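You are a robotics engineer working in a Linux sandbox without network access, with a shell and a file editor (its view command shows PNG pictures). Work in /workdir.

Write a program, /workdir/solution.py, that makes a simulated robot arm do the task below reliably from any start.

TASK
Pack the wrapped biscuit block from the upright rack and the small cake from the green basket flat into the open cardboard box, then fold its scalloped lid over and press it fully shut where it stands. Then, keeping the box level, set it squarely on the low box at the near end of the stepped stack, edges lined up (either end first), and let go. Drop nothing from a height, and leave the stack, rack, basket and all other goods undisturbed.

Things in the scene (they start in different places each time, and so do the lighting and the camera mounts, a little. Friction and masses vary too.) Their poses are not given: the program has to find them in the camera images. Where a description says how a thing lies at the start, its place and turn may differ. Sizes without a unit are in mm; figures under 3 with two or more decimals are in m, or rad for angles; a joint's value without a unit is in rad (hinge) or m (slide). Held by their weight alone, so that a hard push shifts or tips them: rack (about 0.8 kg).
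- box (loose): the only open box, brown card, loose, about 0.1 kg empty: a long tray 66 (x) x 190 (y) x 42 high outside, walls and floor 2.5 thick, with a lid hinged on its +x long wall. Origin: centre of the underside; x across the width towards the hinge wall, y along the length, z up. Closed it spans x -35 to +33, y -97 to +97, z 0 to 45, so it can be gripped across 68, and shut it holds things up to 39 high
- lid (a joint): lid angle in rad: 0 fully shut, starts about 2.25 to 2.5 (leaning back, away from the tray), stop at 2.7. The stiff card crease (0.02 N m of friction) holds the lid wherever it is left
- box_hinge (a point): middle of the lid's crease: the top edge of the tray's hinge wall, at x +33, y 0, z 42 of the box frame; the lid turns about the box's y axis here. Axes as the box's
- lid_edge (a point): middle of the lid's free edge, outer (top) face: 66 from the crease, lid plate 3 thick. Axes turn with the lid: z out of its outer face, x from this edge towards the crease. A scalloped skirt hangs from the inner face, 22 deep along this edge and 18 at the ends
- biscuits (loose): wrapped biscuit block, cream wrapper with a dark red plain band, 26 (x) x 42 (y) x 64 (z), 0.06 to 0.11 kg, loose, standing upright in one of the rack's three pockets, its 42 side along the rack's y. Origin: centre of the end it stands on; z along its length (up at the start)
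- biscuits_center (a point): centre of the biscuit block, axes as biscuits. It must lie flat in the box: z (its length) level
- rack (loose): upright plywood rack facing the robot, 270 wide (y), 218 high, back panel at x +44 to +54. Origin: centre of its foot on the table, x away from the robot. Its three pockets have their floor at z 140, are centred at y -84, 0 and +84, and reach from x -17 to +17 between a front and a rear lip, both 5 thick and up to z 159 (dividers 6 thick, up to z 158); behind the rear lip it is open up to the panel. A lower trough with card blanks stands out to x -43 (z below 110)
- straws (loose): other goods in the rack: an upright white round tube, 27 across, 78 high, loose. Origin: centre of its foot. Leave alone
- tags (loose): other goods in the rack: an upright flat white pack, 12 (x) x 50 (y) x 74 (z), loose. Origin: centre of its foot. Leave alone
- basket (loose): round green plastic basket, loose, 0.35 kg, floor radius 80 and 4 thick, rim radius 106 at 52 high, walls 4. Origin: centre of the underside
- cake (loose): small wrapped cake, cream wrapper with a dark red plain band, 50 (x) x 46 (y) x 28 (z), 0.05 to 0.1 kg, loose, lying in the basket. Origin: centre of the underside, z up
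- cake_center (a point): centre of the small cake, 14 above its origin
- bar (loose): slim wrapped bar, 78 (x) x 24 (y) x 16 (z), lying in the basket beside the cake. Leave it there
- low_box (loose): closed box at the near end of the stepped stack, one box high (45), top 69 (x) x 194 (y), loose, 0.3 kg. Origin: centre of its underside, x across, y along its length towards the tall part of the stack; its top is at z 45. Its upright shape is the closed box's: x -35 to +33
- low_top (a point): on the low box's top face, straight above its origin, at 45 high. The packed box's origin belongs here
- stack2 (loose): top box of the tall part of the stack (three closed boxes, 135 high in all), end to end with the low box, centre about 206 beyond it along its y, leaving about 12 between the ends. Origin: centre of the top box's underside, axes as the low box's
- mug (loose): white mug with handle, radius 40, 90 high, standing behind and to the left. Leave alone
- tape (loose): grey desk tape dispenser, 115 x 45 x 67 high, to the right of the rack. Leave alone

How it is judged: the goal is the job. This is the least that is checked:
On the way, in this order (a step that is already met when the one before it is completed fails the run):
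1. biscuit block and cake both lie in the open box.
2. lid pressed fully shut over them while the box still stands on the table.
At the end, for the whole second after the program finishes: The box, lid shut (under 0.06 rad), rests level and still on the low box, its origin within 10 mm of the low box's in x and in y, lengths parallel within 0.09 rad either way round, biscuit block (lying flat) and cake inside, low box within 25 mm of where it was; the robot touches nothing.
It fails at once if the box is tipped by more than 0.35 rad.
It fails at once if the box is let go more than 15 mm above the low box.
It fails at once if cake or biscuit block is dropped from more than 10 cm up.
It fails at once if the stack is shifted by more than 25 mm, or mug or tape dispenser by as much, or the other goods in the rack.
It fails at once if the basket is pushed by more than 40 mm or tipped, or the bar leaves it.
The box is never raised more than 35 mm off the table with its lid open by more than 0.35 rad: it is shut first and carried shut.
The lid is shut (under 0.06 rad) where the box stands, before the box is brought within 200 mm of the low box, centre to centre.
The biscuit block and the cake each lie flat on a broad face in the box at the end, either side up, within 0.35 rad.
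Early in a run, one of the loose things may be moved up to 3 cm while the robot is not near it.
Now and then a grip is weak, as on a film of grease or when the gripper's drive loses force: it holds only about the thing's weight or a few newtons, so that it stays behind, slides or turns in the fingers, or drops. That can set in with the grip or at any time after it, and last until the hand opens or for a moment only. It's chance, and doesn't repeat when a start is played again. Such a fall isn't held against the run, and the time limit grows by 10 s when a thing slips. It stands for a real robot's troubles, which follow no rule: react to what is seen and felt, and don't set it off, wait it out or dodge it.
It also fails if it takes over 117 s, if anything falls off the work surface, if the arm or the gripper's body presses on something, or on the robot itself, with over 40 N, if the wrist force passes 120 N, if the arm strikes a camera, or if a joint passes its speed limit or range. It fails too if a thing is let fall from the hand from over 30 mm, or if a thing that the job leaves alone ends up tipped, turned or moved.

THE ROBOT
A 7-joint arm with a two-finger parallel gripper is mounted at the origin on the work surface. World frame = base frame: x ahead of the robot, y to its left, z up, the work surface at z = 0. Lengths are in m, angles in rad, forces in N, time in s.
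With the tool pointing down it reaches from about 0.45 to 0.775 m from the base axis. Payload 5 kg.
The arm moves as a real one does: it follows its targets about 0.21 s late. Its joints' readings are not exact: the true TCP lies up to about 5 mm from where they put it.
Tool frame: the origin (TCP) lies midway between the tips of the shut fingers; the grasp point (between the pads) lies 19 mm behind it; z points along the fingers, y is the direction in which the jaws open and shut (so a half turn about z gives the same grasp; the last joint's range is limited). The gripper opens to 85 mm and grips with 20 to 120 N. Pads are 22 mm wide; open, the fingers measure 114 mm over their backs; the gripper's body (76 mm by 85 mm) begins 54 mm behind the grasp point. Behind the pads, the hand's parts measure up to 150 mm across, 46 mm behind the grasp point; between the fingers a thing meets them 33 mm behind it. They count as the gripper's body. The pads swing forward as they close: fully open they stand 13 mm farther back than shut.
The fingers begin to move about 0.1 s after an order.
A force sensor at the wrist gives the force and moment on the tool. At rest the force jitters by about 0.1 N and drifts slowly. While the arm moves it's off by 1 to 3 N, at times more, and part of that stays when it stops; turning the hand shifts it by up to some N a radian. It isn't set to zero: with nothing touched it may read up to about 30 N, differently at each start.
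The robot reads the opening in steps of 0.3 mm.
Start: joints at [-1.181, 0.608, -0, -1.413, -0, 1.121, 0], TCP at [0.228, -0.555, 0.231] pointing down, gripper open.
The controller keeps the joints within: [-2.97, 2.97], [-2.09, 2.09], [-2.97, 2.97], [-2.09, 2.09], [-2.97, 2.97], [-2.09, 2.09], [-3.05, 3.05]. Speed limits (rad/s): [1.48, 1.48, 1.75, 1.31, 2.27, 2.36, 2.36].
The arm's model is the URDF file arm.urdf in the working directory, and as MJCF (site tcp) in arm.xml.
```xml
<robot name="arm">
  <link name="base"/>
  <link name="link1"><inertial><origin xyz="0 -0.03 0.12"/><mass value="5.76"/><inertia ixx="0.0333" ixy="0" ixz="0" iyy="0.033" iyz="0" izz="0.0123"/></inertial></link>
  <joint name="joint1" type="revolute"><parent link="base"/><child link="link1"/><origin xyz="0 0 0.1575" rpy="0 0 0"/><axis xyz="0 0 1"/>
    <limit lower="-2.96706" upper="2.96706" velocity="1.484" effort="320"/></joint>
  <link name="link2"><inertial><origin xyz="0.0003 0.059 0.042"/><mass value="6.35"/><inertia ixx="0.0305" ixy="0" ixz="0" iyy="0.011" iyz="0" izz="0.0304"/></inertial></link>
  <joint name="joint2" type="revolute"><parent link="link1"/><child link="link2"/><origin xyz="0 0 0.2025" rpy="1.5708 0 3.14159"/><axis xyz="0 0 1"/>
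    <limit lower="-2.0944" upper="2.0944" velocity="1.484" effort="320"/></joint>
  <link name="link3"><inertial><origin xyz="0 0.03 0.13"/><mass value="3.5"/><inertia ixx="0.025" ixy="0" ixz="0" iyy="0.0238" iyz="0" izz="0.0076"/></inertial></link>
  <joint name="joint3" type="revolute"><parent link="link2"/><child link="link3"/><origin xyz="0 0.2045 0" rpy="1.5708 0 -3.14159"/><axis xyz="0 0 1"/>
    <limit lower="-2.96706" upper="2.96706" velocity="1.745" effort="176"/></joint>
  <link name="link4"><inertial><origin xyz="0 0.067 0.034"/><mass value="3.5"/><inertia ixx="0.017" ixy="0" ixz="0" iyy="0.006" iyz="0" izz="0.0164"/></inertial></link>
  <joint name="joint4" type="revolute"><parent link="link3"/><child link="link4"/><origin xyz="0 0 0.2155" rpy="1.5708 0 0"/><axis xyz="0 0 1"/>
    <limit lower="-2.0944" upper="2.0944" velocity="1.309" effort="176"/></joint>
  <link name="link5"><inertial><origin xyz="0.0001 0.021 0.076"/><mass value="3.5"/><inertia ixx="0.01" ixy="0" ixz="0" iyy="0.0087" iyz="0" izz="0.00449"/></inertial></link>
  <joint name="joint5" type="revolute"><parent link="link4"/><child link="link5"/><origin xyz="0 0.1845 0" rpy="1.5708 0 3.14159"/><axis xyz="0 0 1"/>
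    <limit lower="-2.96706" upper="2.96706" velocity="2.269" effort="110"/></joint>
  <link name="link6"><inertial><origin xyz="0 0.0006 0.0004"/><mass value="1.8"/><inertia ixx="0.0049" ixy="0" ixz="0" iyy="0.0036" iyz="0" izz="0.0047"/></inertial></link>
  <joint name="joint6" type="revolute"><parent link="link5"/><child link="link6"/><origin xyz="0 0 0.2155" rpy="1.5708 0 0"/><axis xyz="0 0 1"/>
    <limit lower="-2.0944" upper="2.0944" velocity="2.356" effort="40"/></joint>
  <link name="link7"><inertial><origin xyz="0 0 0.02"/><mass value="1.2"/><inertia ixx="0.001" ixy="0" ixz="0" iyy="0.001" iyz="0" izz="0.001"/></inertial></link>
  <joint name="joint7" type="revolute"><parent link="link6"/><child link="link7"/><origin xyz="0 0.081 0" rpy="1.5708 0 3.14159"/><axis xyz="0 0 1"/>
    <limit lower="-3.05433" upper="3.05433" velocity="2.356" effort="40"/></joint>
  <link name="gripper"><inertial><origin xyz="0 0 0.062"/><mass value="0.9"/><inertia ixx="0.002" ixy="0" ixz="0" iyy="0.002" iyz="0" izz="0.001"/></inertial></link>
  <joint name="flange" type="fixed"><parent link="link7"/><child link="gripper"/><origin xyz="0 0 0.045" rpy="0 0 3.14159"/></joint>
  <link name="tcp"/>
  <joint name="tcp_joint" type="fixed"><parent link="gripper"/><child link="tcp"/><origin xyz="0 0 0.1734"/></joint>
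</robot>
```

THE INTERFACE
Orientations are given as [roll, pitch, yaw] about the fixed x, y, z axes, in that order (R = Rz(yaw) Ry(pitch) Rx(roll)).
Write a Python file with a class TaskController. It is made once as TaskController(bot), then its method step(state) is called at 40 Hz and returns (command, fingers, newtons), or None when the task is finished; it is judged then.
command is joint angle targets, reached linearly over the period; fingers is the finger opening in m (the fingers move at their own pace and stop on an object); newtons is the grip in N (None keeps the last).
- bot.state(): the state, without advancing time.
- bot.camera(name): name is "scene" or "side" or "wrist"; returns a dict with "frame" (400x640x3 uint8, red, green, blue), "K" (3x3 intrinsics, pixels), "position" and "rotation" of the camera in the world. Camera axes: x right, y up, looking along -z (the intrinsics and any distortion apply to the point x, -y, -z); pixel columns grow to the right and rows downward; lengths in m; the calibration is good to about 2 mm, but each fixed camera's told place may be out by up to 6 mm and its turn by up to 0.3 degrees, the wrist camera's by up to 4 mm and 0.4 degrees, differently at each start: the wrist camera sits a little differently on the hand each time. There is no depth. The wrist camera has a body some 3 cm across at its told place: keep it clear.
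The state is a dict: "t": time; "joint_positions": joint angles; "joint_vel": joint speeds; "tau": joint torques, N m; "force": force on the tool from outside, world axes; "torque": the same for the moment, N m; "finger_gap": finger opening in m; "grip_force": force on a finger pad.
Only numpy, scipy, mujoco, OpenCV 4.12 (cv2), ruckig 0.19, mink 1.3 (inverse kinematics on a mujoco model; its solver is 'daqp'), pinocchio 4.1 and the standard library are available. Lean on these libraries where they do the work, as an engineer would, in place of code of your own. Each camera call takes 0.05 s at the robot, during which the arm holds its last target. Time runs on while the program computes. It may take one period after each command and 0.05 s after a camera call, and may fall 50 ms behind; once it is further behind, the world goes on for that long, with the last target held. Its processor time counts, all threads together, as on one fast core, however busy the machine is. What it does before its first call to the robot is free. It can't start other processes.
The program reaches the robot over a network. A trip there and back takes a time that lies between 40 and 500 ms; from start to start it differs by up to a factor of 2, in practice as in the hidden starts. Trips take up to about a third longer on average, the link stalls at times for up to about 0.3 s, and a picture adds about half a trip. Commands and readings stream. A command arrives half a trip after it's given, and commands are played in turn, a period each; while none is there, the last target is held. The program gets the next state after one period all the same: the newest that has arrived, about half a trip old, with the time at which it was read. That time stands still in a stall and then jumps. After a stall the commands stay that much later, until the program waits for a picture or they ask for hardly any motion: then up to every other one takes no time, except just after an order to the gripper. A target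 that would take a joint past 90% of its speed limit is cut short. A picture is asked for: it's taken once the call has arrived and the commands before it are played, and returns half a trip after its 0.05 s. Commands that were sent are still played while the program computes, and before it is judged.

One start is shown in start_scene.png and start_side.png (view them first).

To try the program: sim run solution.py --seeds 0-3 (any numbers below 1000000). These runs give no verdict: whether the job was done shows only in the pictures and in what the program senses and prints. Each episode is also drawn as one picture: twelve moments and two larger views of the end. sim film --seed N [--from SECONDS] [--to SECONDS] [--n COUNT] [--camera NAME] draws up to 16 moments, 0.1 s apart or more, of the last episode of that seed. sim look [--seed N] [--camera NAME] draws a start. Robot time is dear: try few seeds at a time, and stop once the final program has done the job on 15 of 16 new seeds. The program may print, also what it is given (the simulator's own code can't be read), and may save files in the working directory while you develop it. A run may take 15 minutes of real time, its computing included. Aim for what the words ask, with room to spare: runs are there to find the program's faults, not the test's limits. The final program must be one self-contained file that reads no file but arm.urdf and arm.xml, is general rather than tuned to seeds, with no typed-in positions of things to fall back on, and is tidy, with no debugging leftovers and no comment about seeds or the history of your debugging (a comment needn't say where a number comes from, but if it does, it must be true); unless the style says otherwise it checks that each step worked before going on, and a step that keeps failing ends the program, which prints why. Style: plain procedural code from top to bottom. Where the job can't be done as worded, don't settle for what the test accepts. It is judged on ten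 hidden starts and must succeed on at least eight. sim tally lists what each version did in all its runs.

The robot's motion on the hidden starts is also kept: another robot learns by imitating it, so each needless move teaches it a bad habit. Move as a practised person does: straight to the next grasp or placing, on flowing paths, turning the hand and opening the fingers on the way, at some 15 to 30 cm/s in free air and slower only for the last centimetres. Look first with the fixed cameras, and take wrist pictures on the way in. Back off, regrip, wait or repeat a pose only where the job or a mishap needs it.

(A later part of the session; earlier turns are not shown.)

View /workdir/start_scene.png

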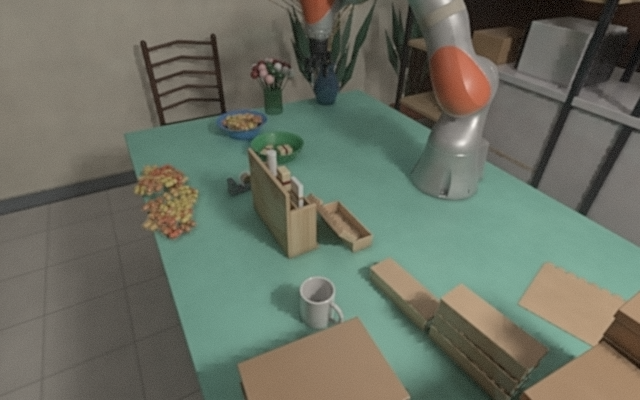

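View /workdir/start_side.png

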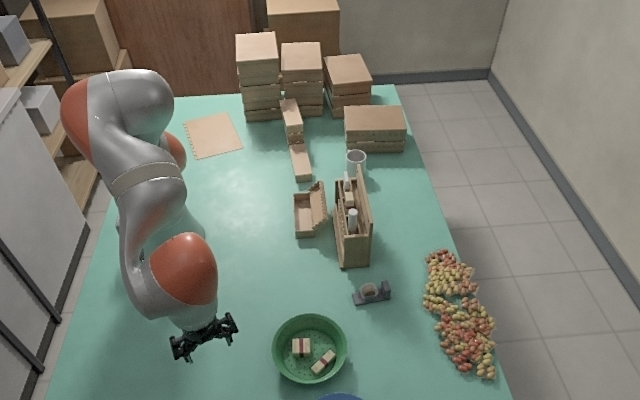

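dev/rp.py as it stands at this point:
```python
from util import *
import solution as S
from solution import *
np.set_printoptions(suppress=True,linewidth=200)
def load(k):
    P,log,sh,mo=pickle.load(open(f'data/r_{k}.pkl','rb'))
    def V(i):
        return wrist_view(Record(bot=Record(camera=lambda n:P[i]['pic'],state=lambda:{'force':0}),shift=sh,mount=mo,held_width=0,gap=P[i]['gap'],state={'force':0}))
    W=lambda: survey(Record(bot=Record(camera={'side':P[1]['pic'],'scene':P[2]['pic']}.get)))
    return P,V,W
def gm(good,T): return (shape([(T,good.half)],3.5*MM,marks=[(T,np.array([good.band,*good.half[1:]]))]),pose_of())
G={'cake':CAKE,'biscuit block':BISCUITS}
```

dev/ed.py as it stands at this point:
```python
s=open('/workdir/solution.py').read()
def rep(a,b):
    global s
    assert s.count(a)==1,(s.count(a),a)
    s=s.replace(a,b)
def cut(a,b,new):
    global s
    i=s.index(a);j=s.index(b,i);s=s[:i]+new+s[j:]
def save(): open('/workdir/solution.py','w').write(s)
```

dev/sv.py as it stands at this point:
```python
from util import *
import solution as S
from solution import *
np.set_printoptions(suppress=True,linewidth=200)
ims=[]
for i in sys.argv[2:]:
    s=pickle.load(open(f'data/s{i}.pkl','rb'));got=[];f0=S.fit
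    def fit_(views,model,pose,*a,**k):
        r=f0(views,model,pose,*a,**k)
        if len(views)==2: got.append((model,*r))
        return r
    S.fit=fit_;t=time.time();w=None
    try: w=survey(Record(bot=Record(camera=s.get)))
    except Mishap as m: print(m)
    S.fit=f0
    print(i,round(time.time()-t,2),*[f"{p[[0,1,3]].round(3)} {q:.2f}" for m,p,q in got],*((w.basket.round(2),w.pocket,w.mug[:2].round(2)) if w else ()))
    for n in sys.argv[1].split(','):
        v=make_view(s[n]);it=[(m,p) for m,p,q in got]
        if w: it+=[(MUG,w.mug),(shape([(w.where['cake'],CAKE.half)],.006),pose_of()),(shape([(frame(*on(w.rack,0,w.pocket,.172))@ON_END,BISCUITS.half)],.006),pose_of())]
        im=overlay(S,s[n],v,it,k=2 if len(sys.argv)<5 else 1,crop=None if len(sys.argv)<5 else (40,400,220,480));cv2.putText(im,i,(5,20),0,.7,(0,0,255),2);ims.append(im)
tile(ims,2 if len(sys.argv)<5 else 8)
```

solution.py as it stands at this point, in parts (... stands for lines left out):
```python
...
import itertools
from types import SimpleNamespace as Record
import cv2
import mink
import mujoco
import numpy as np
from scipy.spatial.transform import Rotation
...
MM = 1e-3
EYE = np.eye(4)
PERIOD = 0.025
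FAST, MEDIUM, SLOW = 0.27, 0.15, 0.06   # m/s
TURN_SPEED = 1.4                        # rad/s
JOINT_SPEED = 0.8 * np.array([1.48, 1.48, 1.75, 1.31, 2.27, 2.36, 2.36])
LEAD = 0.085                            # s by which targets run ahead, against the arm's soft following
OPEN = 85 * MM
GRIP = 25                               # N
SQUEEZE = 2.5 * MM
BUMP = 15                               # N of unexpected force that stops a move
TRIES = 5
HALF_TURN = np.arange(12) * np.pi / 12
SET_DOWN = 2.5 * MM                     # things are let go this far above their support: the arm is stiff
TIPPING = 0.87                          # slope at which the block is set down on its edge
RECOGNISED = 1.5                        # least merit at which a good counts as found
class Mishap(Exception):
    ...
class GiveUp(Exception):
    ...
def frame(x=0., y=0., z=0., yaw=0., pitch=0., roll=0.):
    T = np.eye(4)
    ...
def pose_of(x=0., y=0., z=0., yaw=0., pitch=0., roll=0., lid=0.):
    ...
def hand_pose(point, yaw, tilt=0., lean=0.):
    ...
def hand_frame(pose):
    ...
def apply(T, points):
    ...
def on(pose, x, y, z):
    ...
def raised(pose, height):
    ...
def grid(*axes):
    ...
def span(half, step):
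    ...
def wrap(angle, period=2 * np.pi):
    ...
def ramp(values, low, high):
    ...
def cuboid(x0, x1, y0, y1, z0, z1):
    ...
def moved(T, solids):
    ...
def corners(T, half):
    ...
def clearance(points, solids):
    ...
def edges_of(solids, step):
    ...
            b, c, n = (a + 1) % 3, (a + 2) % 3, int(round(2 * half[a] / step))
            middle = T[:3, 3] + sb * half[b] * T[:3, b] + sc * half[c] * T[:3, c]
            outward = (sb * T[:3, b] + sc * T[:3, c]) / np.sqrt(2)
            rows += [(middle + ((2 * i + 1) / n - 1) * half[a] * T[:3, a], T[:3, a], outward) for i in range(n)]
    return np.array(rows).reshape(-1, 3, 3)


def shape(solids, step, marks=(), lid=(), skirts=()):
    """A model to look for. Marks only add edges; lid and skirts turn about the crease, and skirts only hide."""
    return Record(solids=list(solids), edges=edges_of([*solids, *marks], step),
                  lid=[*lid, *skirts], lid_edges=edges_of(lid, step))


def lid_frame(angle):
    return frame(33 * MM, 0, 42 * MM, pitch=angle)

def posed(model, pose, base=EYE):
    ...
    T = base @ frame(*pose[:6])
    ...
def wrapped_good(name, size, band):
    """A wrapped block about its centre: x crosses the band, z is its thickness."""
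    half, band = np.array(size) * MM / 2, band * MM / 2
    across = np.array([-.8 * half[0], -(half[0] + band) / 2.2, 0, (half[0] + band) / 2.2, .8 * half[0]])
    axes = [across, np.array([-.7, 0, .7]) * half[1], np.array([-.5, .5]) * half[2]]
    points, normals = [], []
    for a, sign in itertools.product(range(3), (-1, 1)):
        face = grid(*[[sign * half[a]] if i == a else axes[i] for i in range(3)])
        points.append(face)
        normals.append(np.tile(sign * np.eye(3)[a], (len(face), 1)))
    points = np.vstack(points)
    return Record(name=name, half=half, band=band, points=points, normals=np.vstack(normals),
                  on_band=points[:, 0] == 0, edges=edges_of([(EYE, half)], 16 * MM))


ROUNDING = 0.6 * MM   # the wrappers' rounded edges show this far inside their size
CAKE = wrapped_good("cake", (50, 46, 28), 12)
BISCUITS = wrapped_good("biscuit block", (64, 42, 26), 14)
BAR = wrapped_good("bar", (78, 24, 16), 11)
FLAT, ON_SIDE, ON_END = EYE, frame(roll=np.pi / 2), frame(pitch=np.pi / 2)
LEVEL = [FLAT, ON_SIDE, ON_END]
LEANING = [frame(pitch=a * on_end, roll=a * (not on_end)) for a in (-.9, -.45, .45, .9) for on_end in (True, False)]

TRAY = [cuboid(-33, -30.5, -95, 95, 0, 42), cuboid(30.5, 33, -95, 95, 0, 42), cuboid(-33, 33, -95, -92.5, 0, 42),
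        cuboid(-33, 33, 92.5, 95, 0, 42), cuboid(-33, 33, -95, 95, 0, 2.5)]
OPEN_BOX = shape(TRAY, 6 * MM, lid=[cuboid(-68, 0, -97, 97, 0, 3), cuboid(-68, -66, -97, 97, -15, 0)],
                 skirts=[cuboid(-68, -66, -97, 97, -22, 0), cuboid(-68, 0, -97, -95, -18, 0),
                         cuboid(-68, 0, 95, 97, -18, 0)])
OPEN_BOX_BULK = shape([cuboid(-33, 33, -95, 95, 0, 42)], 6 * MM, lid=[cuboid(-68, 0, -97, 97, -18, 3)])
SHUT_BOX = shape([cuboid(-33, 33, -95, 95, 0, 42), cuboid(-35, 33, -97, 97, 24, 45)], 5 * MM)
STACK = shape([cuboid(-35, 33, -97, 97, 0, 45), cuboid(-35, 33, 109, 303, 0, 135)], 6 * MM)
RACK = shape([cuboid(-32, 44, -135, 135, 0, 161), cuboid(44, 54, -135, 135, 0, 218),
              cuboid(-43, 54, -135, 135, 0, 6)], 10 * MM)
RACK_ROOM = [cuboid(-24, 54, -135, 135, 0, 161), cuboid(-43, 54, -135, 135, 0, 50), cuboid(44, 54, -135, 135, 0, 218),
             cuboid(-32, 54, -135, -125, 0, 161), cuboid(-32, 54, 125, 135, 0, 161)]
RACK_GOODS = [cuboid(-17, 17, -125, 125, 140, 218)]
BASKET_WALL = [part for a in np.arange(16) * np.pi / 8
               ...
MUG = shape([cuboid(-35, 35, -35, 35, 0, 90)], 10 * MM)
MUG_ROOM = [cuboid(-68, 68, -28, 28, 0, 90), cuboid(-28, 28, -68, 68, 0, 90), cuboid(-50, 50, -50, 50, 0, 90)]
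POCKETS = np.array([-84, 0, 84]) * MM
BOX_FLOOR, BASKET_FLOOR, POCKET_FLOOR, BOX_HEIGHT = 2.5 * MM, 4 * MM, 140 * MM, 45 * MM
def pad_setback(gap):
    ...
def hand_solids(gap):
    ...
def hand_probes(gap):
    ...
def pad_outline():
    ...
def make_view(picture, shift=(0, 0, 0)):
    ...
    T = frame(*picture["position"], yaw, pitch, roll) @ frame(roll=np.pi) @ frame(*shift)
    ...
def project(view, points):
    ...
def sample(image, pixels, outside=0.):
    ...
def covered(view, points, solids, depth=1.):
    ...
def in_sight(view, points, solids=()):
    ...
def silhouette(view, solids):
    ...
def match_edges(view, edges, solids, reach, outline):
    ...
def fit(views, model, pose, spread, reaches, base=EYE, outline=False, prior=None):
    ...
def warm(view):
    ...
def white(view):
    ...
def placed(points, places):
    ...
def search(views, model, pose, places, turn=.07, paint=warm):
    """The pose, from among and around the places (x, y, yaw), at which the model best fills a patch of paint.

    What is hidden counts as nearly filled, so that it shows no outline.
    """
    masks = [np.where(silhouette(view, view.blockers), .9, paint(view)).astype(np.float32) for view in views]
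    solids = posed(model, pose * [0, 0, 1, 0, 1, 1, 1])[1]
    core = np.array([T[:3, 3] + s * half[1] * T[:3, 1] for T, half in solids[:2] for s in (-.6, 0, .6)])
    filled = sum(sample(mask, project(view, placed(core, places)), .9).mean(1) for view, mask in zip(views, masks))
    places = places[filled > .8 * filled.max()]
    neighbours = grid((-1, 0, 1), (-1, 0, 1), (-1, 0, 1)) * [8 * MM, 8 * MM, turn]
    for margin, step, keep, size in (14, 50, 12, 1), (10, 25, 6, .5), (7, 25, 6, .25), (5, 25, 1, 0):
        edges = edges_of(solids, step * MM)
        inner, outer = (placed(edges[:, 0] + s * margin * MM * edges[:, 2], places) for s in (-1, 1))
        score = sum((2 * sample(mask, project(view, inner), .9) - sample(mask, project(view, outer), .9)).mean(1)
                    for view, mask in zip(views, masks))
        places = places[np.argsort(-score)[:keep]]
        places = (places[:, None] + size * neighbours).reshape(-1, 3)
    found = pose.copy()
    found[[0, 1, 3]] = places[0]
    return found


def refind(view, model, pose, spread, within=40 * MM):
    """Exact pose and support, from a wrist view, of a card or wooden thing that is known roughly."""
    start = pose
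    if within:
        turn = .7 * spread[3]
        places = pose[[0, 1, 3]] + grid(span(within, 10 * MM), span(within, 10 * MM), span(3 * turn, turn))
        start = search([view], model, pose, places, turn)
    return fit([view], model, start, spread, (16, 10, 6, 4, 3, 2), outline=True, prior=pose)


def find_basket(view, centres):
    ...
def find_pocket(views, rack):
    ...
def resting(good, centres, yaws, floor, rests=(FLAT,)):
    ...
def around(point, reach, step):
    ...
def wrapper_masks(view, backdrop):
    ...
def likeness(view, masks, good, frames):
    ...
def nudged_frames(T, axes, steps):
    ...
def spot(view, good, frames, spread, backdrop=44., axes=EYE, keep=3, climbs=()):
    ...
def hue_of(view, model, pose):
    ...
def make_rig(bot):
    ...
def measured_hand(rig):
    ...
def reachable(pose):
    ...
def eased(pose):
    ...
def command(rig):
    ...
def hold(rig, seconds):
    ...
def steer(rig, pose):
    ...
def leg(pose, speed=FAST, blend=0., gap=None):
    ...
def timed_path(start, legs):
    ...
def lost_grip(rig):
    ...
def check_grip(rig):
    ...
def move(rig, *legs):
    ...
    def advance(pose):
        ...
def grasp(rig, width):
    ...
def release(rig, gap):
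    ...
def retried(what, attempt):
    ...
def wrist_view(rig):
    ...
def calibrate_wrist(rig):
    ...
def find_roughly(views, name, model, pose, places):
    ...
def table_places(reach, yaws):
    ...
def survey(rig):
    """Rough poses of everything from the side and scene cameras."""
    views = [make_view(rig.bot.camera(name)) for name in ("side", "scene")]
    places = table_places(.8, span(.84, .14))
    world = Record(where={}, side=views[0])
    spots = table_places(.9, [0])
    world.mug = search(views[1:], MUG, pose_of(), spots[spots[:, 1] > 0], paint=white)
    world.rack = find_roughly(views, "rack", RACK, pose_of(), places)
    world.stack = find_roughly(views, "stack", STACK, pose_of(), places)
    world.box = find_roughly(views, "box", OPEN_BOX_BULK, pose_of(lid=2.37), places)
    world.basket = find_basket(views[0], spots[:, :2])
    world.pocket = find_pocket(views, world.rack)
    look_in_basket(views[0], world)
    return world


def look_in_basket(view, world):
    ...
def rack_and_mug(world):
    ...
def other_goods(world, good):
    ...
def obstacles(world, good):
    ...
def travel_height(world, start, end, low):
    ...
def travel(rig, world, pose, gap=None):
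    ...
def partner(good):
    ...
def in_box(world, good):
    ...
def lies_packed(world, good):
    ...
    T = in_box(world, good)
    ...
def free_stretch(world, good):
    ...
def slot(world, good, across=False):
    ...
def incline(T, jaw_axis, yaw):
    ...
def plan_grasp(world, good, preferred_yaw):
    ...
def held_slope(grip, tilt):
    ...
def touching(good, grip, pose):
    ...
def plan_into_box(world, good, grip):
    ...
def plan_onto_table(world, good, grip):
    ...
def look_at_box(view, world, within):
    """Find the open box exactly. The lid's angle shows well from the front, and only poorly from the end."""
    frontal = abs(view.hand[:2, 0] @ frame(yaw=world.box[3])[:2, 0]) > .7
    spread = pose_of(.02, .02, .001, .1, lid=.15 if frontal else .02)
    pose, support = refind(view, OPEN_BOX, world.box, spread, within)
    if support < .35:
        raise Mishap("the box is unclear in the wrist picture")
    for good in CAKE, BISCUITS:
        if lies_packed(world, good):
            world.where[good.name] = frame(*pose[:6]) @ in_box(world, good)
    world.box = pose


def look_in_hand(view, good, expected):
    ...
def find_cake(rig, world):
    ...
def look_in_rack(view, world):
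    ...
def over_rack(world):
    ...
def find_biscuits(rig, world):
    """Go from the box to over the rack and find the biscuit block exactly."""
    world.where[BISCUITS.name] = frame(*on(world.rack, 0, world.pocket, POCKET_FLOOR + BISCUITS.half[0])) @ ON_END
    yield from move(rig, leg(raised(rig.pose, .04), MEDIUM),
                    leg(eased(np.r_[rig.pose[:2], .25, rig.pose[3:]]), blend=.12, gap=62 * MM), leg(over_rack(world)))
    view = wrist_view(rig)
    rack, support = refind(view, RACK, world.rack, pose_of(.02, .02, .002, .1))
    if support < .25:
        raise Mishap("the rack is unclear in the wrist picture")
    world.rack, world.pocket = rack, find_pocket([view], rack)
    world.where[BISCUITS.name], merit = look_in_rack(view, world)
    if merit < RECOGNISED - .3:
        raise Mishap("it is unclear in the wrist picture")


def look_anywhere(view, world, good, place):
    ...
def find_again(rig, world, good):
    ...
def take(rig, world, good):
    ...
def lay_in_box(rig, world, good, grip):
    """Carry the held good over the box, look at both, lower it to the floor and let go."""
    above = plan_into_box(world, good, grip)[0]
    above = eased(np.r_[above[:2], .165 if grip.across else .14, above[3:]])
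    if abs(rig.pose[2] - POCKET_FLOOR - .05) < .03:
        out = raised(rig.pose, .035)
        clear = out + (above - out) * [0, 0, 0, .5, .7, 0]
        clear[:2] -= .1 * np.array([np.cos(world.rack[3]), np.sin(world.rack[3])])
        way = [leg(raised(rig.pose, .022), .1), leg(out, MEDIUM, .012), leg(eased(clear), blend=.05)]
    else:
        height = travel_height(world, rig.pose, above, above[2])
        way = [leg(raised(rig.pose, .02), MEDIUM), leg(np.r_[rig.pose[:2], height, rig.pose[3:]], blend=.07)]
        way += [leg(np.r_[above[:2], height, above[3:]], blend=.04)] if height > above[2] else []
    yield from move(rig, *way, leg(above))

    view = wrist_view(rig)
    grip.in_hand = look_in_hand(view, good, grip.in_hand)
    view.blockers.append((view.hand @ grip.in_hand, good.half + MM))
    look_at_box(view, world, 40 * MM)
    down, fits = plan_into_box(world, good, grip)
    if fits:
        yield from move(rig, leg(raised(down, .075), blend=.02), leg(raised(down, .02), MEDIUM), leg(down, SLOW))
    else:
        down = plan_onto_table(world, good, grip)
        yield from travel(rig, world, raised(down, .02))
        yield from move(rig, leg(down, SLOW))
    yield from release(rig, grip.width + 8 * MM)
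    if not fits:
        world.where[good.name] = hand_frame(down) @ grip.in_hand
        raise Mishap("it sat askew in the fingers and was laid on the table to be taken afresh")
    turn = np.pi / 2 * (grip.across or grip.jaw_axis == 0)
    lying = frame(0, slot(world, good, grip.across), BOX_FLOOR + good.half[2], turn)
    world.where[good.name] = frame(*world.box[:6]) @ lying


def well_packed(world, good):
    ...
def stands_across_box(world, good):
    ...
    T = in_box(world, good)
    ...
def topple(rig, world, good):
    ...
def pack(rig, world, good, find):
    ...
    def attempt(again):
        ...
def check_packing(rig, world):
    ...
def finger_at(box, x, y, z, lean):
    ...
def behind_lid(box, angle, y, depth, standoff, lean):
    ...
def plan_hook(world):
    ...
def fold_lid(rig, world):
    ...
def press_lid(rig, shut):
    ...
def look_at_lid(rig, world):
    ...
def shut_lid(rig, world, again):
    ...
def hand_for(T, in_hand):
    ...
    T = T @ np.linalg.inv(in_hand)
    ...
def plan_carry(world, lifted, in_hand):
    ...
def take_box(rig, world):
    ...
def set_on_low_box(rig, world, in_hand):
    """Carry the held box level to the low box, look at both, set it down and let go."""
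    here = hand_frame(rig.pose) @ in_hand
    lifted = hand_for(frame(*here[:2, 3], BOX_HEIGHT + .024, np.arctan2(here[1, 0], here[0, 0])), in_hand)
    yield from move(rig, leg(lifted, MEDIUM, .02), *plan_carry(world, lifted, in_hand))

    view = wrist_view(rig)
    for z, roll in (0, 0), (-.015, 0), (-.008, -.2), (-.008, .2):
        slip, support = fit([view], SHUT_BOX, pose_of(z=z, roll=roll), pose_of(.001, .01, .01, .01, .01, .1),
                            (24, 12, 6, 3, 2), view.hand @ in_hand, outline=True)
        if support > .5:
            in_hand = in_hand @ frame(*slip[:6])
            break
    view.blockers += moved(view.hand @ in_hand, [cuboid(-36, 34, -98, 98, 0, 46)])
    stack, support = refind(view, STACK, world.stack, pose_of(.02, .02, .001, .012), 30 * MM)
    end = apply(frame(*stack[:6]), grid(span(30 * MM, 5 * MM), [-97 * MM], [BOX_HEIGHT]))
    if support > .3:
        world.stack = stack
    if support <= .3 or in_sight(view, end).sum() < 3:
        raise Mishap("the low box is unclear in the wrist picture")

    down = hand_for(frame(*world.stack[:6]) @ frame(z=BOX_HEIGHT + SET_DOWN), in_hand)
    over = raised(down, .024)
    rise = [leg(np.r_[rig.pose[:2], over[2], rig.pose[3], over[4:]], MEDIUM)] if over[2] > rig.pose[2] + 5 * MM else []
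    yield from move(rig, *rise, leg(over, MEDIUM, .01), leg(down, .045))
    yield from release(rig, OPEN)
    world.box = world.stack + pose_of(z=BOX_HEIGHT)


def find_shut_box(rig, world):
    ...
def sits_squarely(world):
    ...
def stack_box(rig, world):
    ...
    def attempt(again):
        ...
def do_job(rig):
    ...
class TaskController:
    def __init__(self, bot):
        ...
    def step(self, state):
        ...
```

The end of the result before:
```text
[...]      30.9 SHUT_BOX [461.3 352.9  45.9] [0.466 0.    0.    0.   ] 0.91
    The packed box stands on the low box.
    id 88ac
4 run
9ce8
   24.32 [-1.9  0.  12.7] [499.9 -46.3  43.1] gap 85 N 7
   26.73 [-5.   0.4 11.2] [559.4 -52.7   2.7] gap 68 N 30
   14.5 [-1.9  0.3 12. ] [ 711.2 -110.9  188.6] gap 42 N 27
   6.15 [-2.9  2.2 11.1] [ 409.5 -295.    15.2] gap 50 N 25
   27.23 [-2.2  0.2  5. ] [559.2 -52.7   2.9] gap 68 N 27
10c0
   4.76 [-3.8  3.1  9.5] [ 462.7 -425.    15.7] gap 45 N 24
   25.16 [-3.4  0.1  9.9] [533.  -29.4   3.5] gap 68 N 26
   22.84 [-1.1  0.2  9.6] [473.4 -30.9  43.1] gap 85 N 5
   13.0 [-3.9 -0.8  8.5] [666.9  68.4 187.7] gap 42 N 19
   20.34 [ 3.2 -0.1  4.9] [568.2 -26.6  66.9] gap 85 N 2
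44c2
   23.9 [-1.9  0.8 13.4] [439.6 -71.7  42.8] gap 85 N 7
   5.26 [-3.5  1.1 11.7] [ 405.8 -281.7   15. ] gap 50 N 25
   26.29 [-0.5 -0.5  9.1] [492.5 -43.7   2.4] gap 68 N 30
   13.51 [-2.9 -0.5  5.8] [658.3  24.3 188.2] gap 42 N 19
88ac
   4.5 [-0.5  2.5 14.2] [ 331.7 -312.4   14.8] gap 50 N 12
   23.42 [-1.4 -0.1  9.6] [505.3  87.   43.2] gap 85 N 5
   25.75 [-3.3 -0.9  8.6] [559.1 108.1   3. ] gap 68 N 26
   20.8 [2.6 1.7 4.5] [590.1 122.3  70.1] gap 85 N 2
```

```bash
cd /workdir; python - <<'EOF'
import sys;sys.path.insert(0,'dev')
from rp import *
import glob
ims=[]
for k in '88ac','9652','44c2':
    P,V,W=load(k)
    for i in 4,6,9:
        p=P[i];im=np.ascontiguousarray(p['pic']['frame'][...,::-1])
        for f in p['fits']:
            for u in f: cv2.circle(im,tuple((u*16).round().astype(int).tolist()),10,(255,0,0),-1,cv2.LINE_AA,4)
        ims.append(im)
tile(ims,3)
for k in '9ce8','10c0','44c2','88ac','9652','d0b9','c525','4bc2','627c','1b70','2c02','e118':
    P,V,W=load(k);w=W();print(k,(w.rack[[0,1,3]]*1e3).round(),(w.box[[0,1,3]]*1e3).round(),(w.stack[[0,1,3]]*1e3).round())
EOF
```

View /workdir/pics/z.png

```text
9ce8 [715. -32. -73.] [565. -76. -72.] [461. 369. -14.]
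10c0 [662.  64.  35.] [521. -51.  34.] [508. 289. 303.]
44c2 [660.  32. 169.] [513. -17. 500.] [ 420.  389. -326.]
88ac [711.  30.  96.] [540.  95. 422.] [460. 350. 472.]
9652 [ 694.  -80. -262.] [ 553.  -42. -254.] [531. 259.  91.]
d0b9 [681. 123. 217.] [545.  76. 134.] [421. 358. 464.]
c525 [582.  42. 188.] [ 445. -100.  -62.] [ 441.  362. -199.]
4bc2 [ 633.  -19. -210.] [503.  14. -40.] [490. 367. 471.]
627c [698.  55. -56.] [ 530. -151. -154.] [509. 390. 405.]
1b70 [703. -18.  54.] [ 522.   25. -110.] [ 524.  249. -253.]
2c02 [705. -65.  57.] [ 501. -110. -202.] [ 461.  341. -207.]
e118 [698.  -7. -88.] [548. 116. 198.] [ 432.  245. -149.]
```

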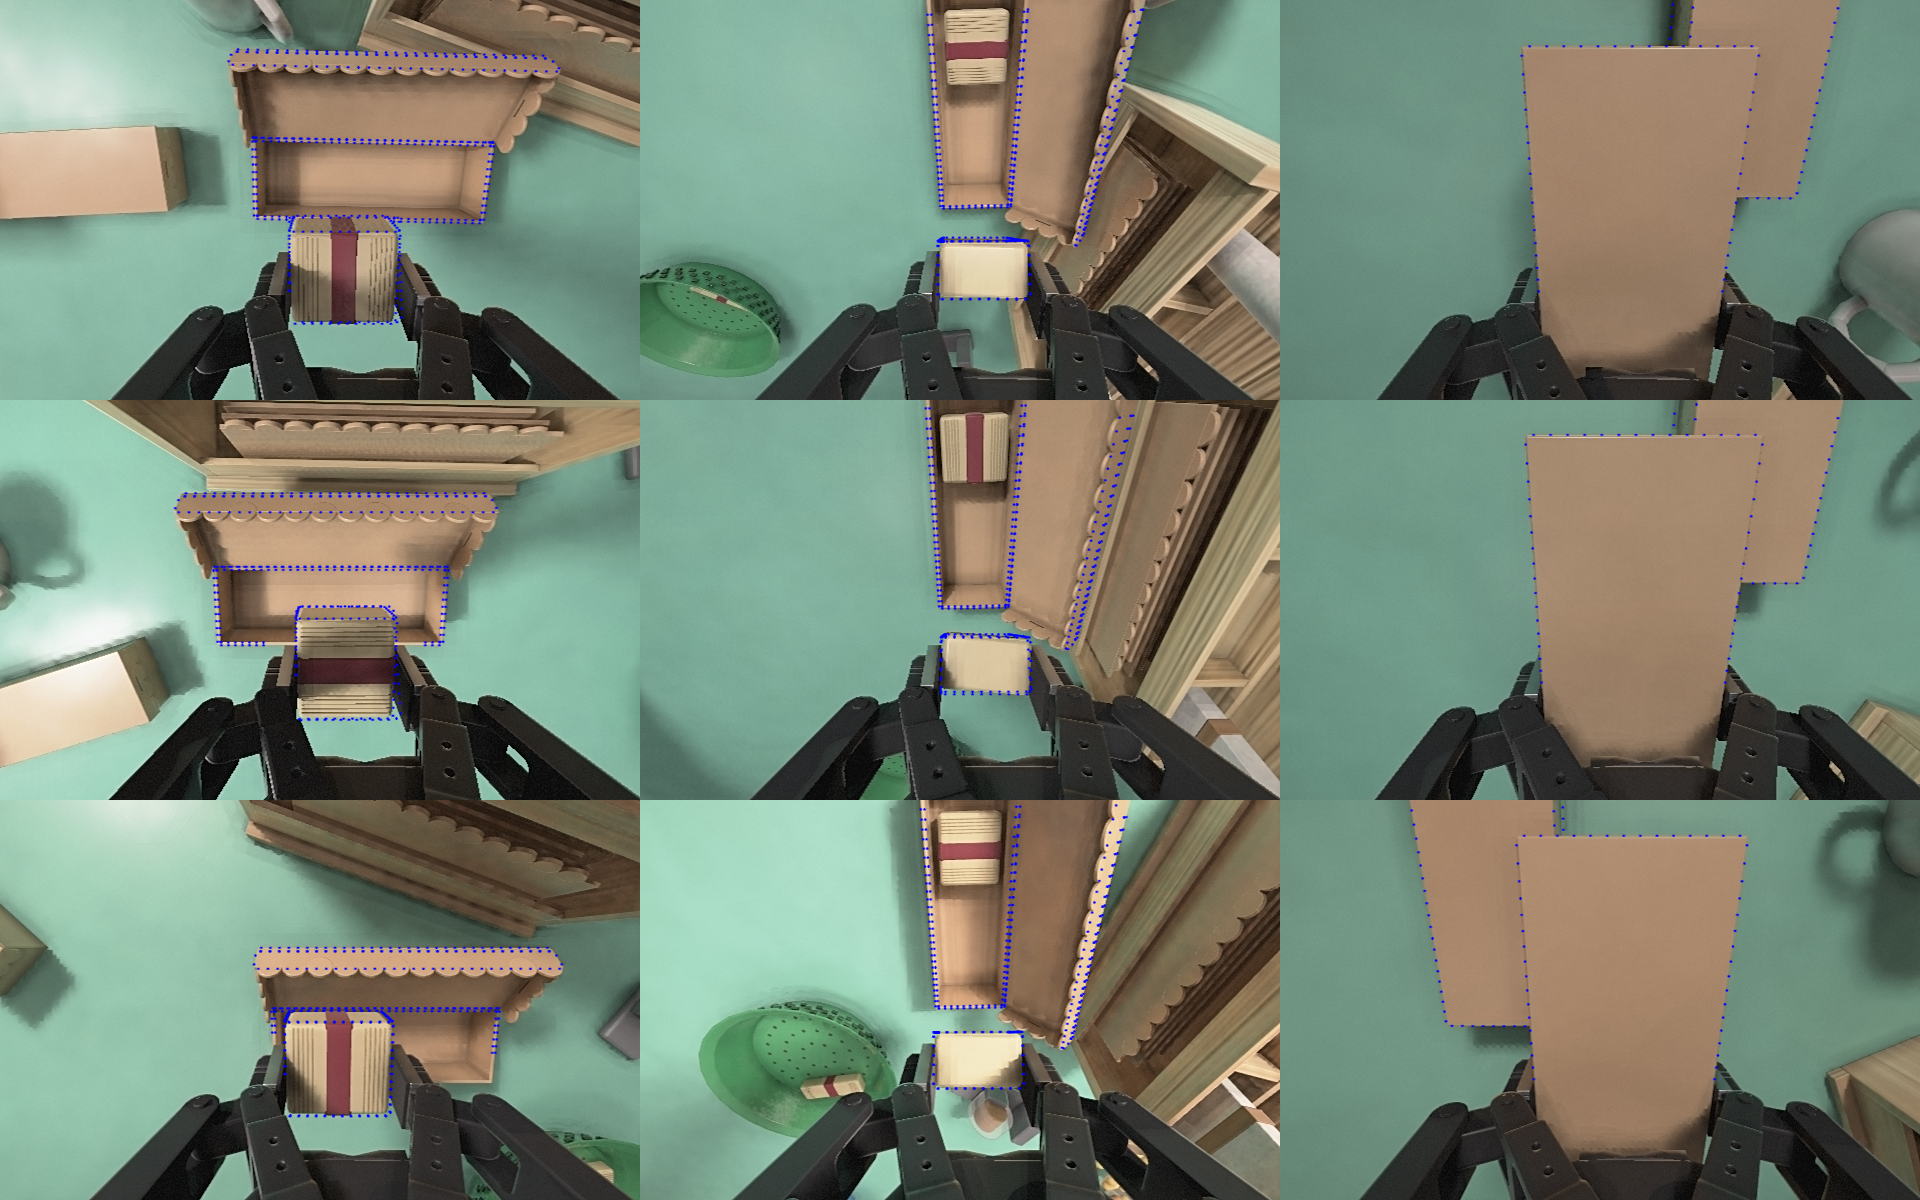

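```bash
cd /workdir; cat > dev/win.py <<'EOF'
import sys;sys.path.insert(0,'dev')
from rp import *
rng=np.random.default_rng(0)
res={}
def test(tag,view,model,prior,spread,wins,smodel=None):
    true,sup=refind(view,model,prior,spread,.04)
    for w,sm in wins:
        for a in np.arange(8)*np.pi/4+.3:
            g=true+pose_of(.048*np.cos(a),.048*np.sin(a),0,rng.normal()*(.03 if model is not STACK else .008))
            turn=.7*spread[3];pl=g[[0,1,3]]+grid(span(w,.01),span(w,.01),span(3*turn,turn))
            st=search([view],sm or model,g,pl,turn);p,s=fit([view],model,st,spread,(16,10,6,4,3,2),outline=True,prior=g)
            bad=np.linalg.norm(p[:2]-true[:2])>.003
            res.setdefault((tag,w,sm is not None),[]).append((bad,s))
    return true
for k in '9ce8','10c0','44c2','88ac','9652','d0b9','c525','4bc2','e118':
    P,V,W=load(k);w=W()
    v=V(4);v.blockers.append((v.hand@P[4]['exp'][1],CAKE.half+MM))
    b=test('box1',v,OPEN_BOX,w.box,pose_of(.02,.02,.001,.1,lid=.15),[(.04,None),(.05,None),(.05,OPEN_BOX_BULK)])
    print(k,((b-w.box)[[0,1,3]]*1e3).round(),end=' ')
    r=test('rack',V(5),RACK,w.rack,pose_of(.02,.02,.002,.1),[(.04,None),(.05,None)]);print(((r-w.rack)[[0,1,3]]*1e3).round(),end=' ')
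    v=V(6);v.blockers.append((v.hand@P[6]['exp'][1],BISCUITS.half+MM))
    test('box2',v,OPEN_BOX,b,pose_of(.02,.02,.001,.1,lid=.02),[(.04,None),(.05,None),(.05,OPEN_BOX_BULK)])
    v=V(9);ih=np.linalg.inv(frame(-MM,0,9*MM-pad_setback(68*MM),np.pi/2,0,np.pi));v.blockers+=moved(v.hand@ih,[cuboid(-36,34,-98,98,0,46)])
    r=test('stack',v,STACK,w.stack,pose_of(.02,.02,.001,.012),[(.03,None),(.05,None)]);print(((r-w.stack)[[0,1,3]]*1e3).round())
for k,r in res.items():
    r=np.array(r);print(k,int(r[:,0].sum()),len(r),'bad supports',np.sort(r[r[:,0]>0,1]).round(2)[-8:],'good min',r[r[:,0]==0,1].min().round(2))
EOF
python dev/win.py
```

```text
9ce8 [ -6.  24. -22.] [  3.   5. -17.] [ 6.  5. -3.]
10c0 [12. 23. 10.] [  5.   4. -10.] [ 8.  3. -2.]
44c2 [-21. -24.  -3.] [-2. -8. -3.] [ -6. -20.   9.]
88ac [ 21.  14. -30.] [ 4.  3. -2.] [ 0.  2. -5.]
9652 [15. 34. 10.] [ 2. 10. -1.] [ 3.  6. -2.]
d0b9 [20. -4. -2.] [ 4.  4. -6.] [ 5.  3. -7.]
c525 [-9. -7. -0.] [ 4. -1. -2.] [ 5. -1. -3.]
4bc2 [14.  8. 17.] [-1.  2. -2.] [-3.  3.  0.]
Traceback (most recent call last):
  File "/workdir/dev/win.py", line 17, in <module>
    v=V(4);v.blockers.append((v.hand@P[4]['exp'][1],CAKE.half+MM))
                                     ~~~~^^^^^^^
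KeyError: 'exp'
```

```bash
cd /workdir; sed -i "s/,'e118':/:/" dev/win.py; python dev/win.py | tail -11
```

```text
4bc2 [14.  8. 17.] [-1.  2. -2.] [-3.  3.  0.]
('box1', 0.04, False) 0 64 bad supports [] good min 0.52
('box1', 0.05, False) 1 64 bad supports [0.07] good min 0.52
('box1', 0.05, True) 0 64 bad supports [] good min 0.52
('rack', 0.04, False) 0 64 bad supports [] good min 0.44
('rack', 0.05, False) 0 64 bad supports [] good min 0.43
('box2', 0.04, False) 8 64 bad supports [0.04 0.04 0.04 0.05 0.4  0.45 0.51 0.78] good min 0.4
('box2', 0.05, False) 9 64 bad supports [0.03 0.04 0.05 0.05 0.39 0.39 0.44 0.78] good min 0.4
('box2', 0.05, True) 0 64 bad supports [] good min 0.4
('stack', 0.03, False) 4 64 bad supports [0.   0.55 0.64 0.7 ] good min 0.67
('stack', 0.05, False) 4 64 bad supports [0.   0.   0.   0.35] good min 0.59
```

```bash
cd /workdir; python - <<'EOF'
import sys;sys.path.insert(0,'dev');from ed import *
import ed
rep('''def shape(solids, step, marks=(), lid=(), skirts=()):
    """A model to look for. Marks only add edges; lid and skirts turn about the crease, and skirts only hide."""
    return Record(solids=list(solids), edges=edges_of([*solids, *marks], step),
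                  lid=[*lid, *skirts], lid_edges=edges_of(lid, step))''',
'''def shape(solids, step, marks=(), lid=(), skirts=(), bulk=None):
    """A model to look for. Marks only add edges; lid and skirts turn about the crease, and skirts only hide.

    bulk is a filled-in model that stands in for a thin-walled one in coarse searches.
    """
    return Record(solids=list(solids), edges=edges_of([*solids, *marks], step),
                  lid=[*lid, *skirts], lid_edges=edges_of(lid, step), bulk=bulk)''')
rep('''                         cuboid(-68, 0, 95, 97, -18, 0)])
OPEN_BOX_BULK = shape([cuboid(-33, 33, -95, 95, 0, 42)], 6 * MM, lid=[cuboid(-68, 0, -97, 97, -18, 3)])
''','''                         cuboid(-68, 0, 95, 97, -18, 0)],
                 bulk=shape([cuboid(-33, 33, -95, 95, 0, 42)], 6 * MM, lid=[cuboid(-68, 0, -97, 97, -18, 3)]))
''')
rep('"box", OPEN_BOX_BULK,','"box", OPEN_BOX,')
rep("    solids = posed(model, pose * [0, 0, 1, 0, 1, 1, 1])[1]","    solids = posed(model.bulk or model, pose * [0, 0, 1, 0, 1, 1, 1])[1]")
rep("def refind(view, model, pose, spread, within=40 * MM):","def refind(view, model, pose, spread, within=50 * MM):")
rep("    look_at_box(view, world, 40 * MM)","    look_at_box(view, world, 50 * MM)")
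rep("pose_of(.02, .02, .001, .012), 30 * MM)","pose_of(.02, .02, .001, .012))")
rep('''    if support < .35:
        raise Mishap("the box is unclear''','''    if support < .25:
        raise Mishap("the box is unclear''')
rep('''    if support > .3:
        world.stack = stack
    if support <= .3 or''','''    if support > .4:
        world.stack = stack
    if support <= .4 or''')
save()
EOF
sed -i 's/OPEN_BOX_BULK/OPEN_BOX.bulk/g' dev/win.py; python dev/win.py | tail -10; python dev/sv.py side 0 1 2 3 4 5 6 7 8 9 10 11 107 $(seq 200 223) | cut -c1-110
```

```text
('box1', 0.04, False) 0 64 bad supports [] good min 0.52
('box1', 0.05, False) 0 64 bad supports [] good min 0.52
('box1', 0.05, True) 0 64 bad supports [] good min 0.52
('rack', 0.04, False) 0 64 bad supports [] good min 0.44
('rack', 0.05, False) 0 64 bad supports [] good min 0.43
('box2', 0.04, False) 0 64 bad supports [] good min 0.4
('box2', 0.05, False) 0 64 bad supports [] good min 0.4
('box2', 0.05, True) 0 64 bad supports [] good min 0.4
('stack', 0.03, False) 4 64 bad supports [0.   0.55 0.64 0.7 ] good min 0.67
('stack', 0.05, False) 4 64 bad supports [0.   0.   0.   0.35] good min 0.59
0 0.94 [ 0.698 -0.007 -0.089] 0.60 [ 0.432  0.246 -0.148] 0.73 [0.547 0.116 0.204] 0.54 [ 0.53 -0.27] 0.0 [0.7
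1 0.67 [0.678 0.008 0.142] 0.52 [0.461 0.225 0.23 ] 0.41 [ 0.51  -0.126 -0.086] 0.66 [ 0.5  -0.44] -0.084 [0.7
2 0.61 [ 0.703 -0.018  0.054] 0.69 [ 0.523  0.249 -0.254] 0.72 [ 0.522  0.02  -0.124] 0.67 [ 0.45 -0.38] 0.084
3 0.69 [0.681 0.122 0.22 ] 0.36 [0.421 0.358 0.463] 0.37 [0.547 0.076 0.141] 0.50 [ 0.41 -0.24] -0.084 [0.83 0
4 0.65 [ 0.722  0.004 -0.078] 0.37 [0.431 0.25  0.028] 0.69 [ 0.55  -0.128 -0.334] 0.55 [ 0.39 -0.37] -0.084 [
5 0.61 [ 0.703  0.048 -0.016] 0.44 [0.535 0.371 0.437] 0.50 [ 0.545 -0.135  0.213] 0.36 [ 0.5  -0.38] 0.084 [0
6 0.57 [ 0.706 -0.065  0.057] 0.69 [ 0.461  0.341 -0.205] 0.52 [ 0.499 -0.109 -0.218] 0.58 [ 0.47 -0.38] 0.0 [
7 0.66 [0.582 0.042 0.188] 0.56 [ 0.441  0.362 -0.199] 0.47 [ 0.445 -0.1   -0.056] 0.55 [ 0.56 -0.32] 0.0 [0.6
8 0.7 [ 0.633 -0.019 -0.21 ] 0.39 [0.49  0.367 0.47 ] 0.32 [ 0.503  0.014 -0.041] 0.54 [ 0.49 -0.37] -0.084 [0
9 0.78 [ 0.698  0.055 -0.054] 0.33 [0.509 0.39  0.405] 0.50 [ 0.53  -0.15  -0.153] 0.55 [ 0.39 -0.4 ] 0.0 [0.6
10 0.68 [ 0.683 -0.088  0.101] 0.55 [0.494 0.378 0.408] 0.39 [ 0.511 -0.042 -0.02 ] 0.71 [ 0.5  -0.43] -0.084 
11 0.73 [0.718 0.014 0.114] 0.46 [0.443 0.31  0.074] 0.57 [ 0.564 -0.086 -0.228] 0.48 [ 0.47 -0.38] 0.084 [0.7
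107 0.92 [0.696 0.094 0.002] 0.34 [ 0.397  0.366 -0.135] 0.34 [0.481 0.056 0.551] 0.43 [ 0.46 -0.26] 0.0 [0.57
200 0.87 [ 0.67  -0.014  0.006] 0.50 [0.431 0.306 0.529] 0.43 [ 0.509 -0.085 -0.265] 0.51 [ 0.54 -0.37] 0.084 
201 0.59 [ 0.66  -0.009  0.136] 0.32 [ 0.409  0.272 -0.266] 0.52 [ 0.449 -0.082 -0.352] 0.44 [ 0.4  -0.35] -0.
202 0.54 [ 0.688 -0.049 -0.14 ] 0.51 [ 0.559  0.323 -0.041] 0.59 [ 0.478  0.006 -0.001] 0.69 [ 0.42 -0.4 ] 0.0
203 0.6 [ 0.667  0.084 -0.002] 0.46 [0.485 0.305 0.101] 0.54 [ 0.491  0.057 -0.045] 0.63 [ 0.43 -0.22] 0.0 [0.
204 0.64 [0.653 0.073 0.123] 0.51 [0.539 0.345 0.392] 0.45 [ 0.478  0.014 -0.366] 0.53 [ 0.54 -0.24] 0.0 [0.64
205 0.62 [ 0.715 -0.032 -0.073] 0.41 [ 0.461  0.369 -0.014] 0.37 [ 0.568 -0.076 -0.091] 0.50 [ 0.41 -0.27] -0.
206 0.59 [ 0.642 -0.027 -0.148] 0.39 [0.551 0.258 0.241] 0.42 [ 0.474  0.032 -0.215] 0.39 [ 0.48 -0.4 ] 0.084 
207 0.61 [ 0.703 -0.032 -0.054] 0.48 [0.514 0.262 0.028] 0.75 [0.556 0.034 0.105] 0.50 [ 0.44 -0.24] 0.084 [0.
208 0.63 [ 0.662  0.027 -0.06 ] 0.44 [0.55  0.284 0.144] 0.35 [ 0.45  -0.051  0.139] 0.54 [ 0.47 -0.33] -0.084
209 0.66 [ 0.694  0.068 -0.145] 0.48 [0.398 0.275 0.054] 0.46 [0.528 0.002 0.057] 0.37 [ 0.5  -0.36] 0.0 [0.7 
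210 0.64 [ 0.676 -0.119 -0.028] 0.63 [0.415 0.272 0.291] 0.54 [0.441 0.017 0.333] 0.35 [ 0.4  -0.24] 0.084 [0.
211 0.63 [0.662 0.065 0.036] 0.34 [0.508 0.289 0.303] 0.43 [ 0.524 -0.05   0.045] 0.58 [ 0.47 -0.44] 0.0 [0.67
212 0.59 [ 0.7   -0.017 -0.2  ] 0.36 [ 0.462  0.238 -0.509] 0.32 [ 0.489 -0.066  0.311] 0.49 [ 0.41 -0.45] 0.0
213 0.9 [ 0.695 -0.016 -0.203] 0.41 [0.616 0.29  0.355] 0.40 [ 0.511  0.064 -0.243] 0.62 [ 0.41 -0.41] -0.084 
214 0.91 [0.696 0.057 0.018] 0.41 [0.455 0.256 0.116] 0.52 [ 0.44  -0.035  0.449] 0.54 [ 0.44 -0.41] 0.084 [0.
215 0.64 [0.66  0.032 0.168] 0.52 [ 0.419  0.384 -0.323] 0.41 [ 0.513 -0.017  0.496] 0.40 [ 0.42 -0.29] 0.0 [0
216 0.61 [0.617 0.115 0.025] 0.47 [0.457 0.307 0.265] 0.54 [ 0.492 -0.131 -0.362] 0.61 [ 0.49 -0.45] 0.0 [0.73
217 0.64 [0.659 0.068 0.108] 0.33 [ 0.377  0.299 -0.143] 0.41 [ 0.432  0.025 -0.192] 0.54 [ 0.5 -0.4] 0.084 [0
218 0.65 [0.711 0.03  0.172] 0.55 [ 0.404  0.306 -0.34 ] 0.49 [ 0.546 -0.078 -0.322] 0.61 [ 0.43 -0.45] 0.0 [0
219 0.71 [0.706 0.02  0.056] 0.34 [ 0.545  0.282 -0.127] 0.48 [ 0.553 -0.103  0.29 ] 0.40 [ 0.44 -0.29] 0.0 [0
220 0.9 [0.699 0.045 0.061] 0.41 [0.559 0.275 0.053] 0.69 [ 0.567 -0.122  0.136] 0.56 [ 0.39 -0.37] 0.0 [0.72 
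221 0.7 [ 0.715  0.084 -0.025] 0.57 [ 0.516  0.2   -0.287] 0.80 [ 0.463 -0.124 -0.014] 0.76 [ 0.49 -0.4 ] -0.0
222 0.64 [0.712 0.03  0.094] 0.39 [0.46  0.35  0.472] 0.40 [0.539 0.095 0.398] 0.36 [ 0.34 -0.3 ] 0.0 [0.67 0.
223 0.62 [0.704 0.084 0.226] 0.49 [ 0.544  0.228 -0.094] 0.81 [ 0.513 -0.055 -0.409] 0.61 [ 0.52 -0.32] 0.084
```

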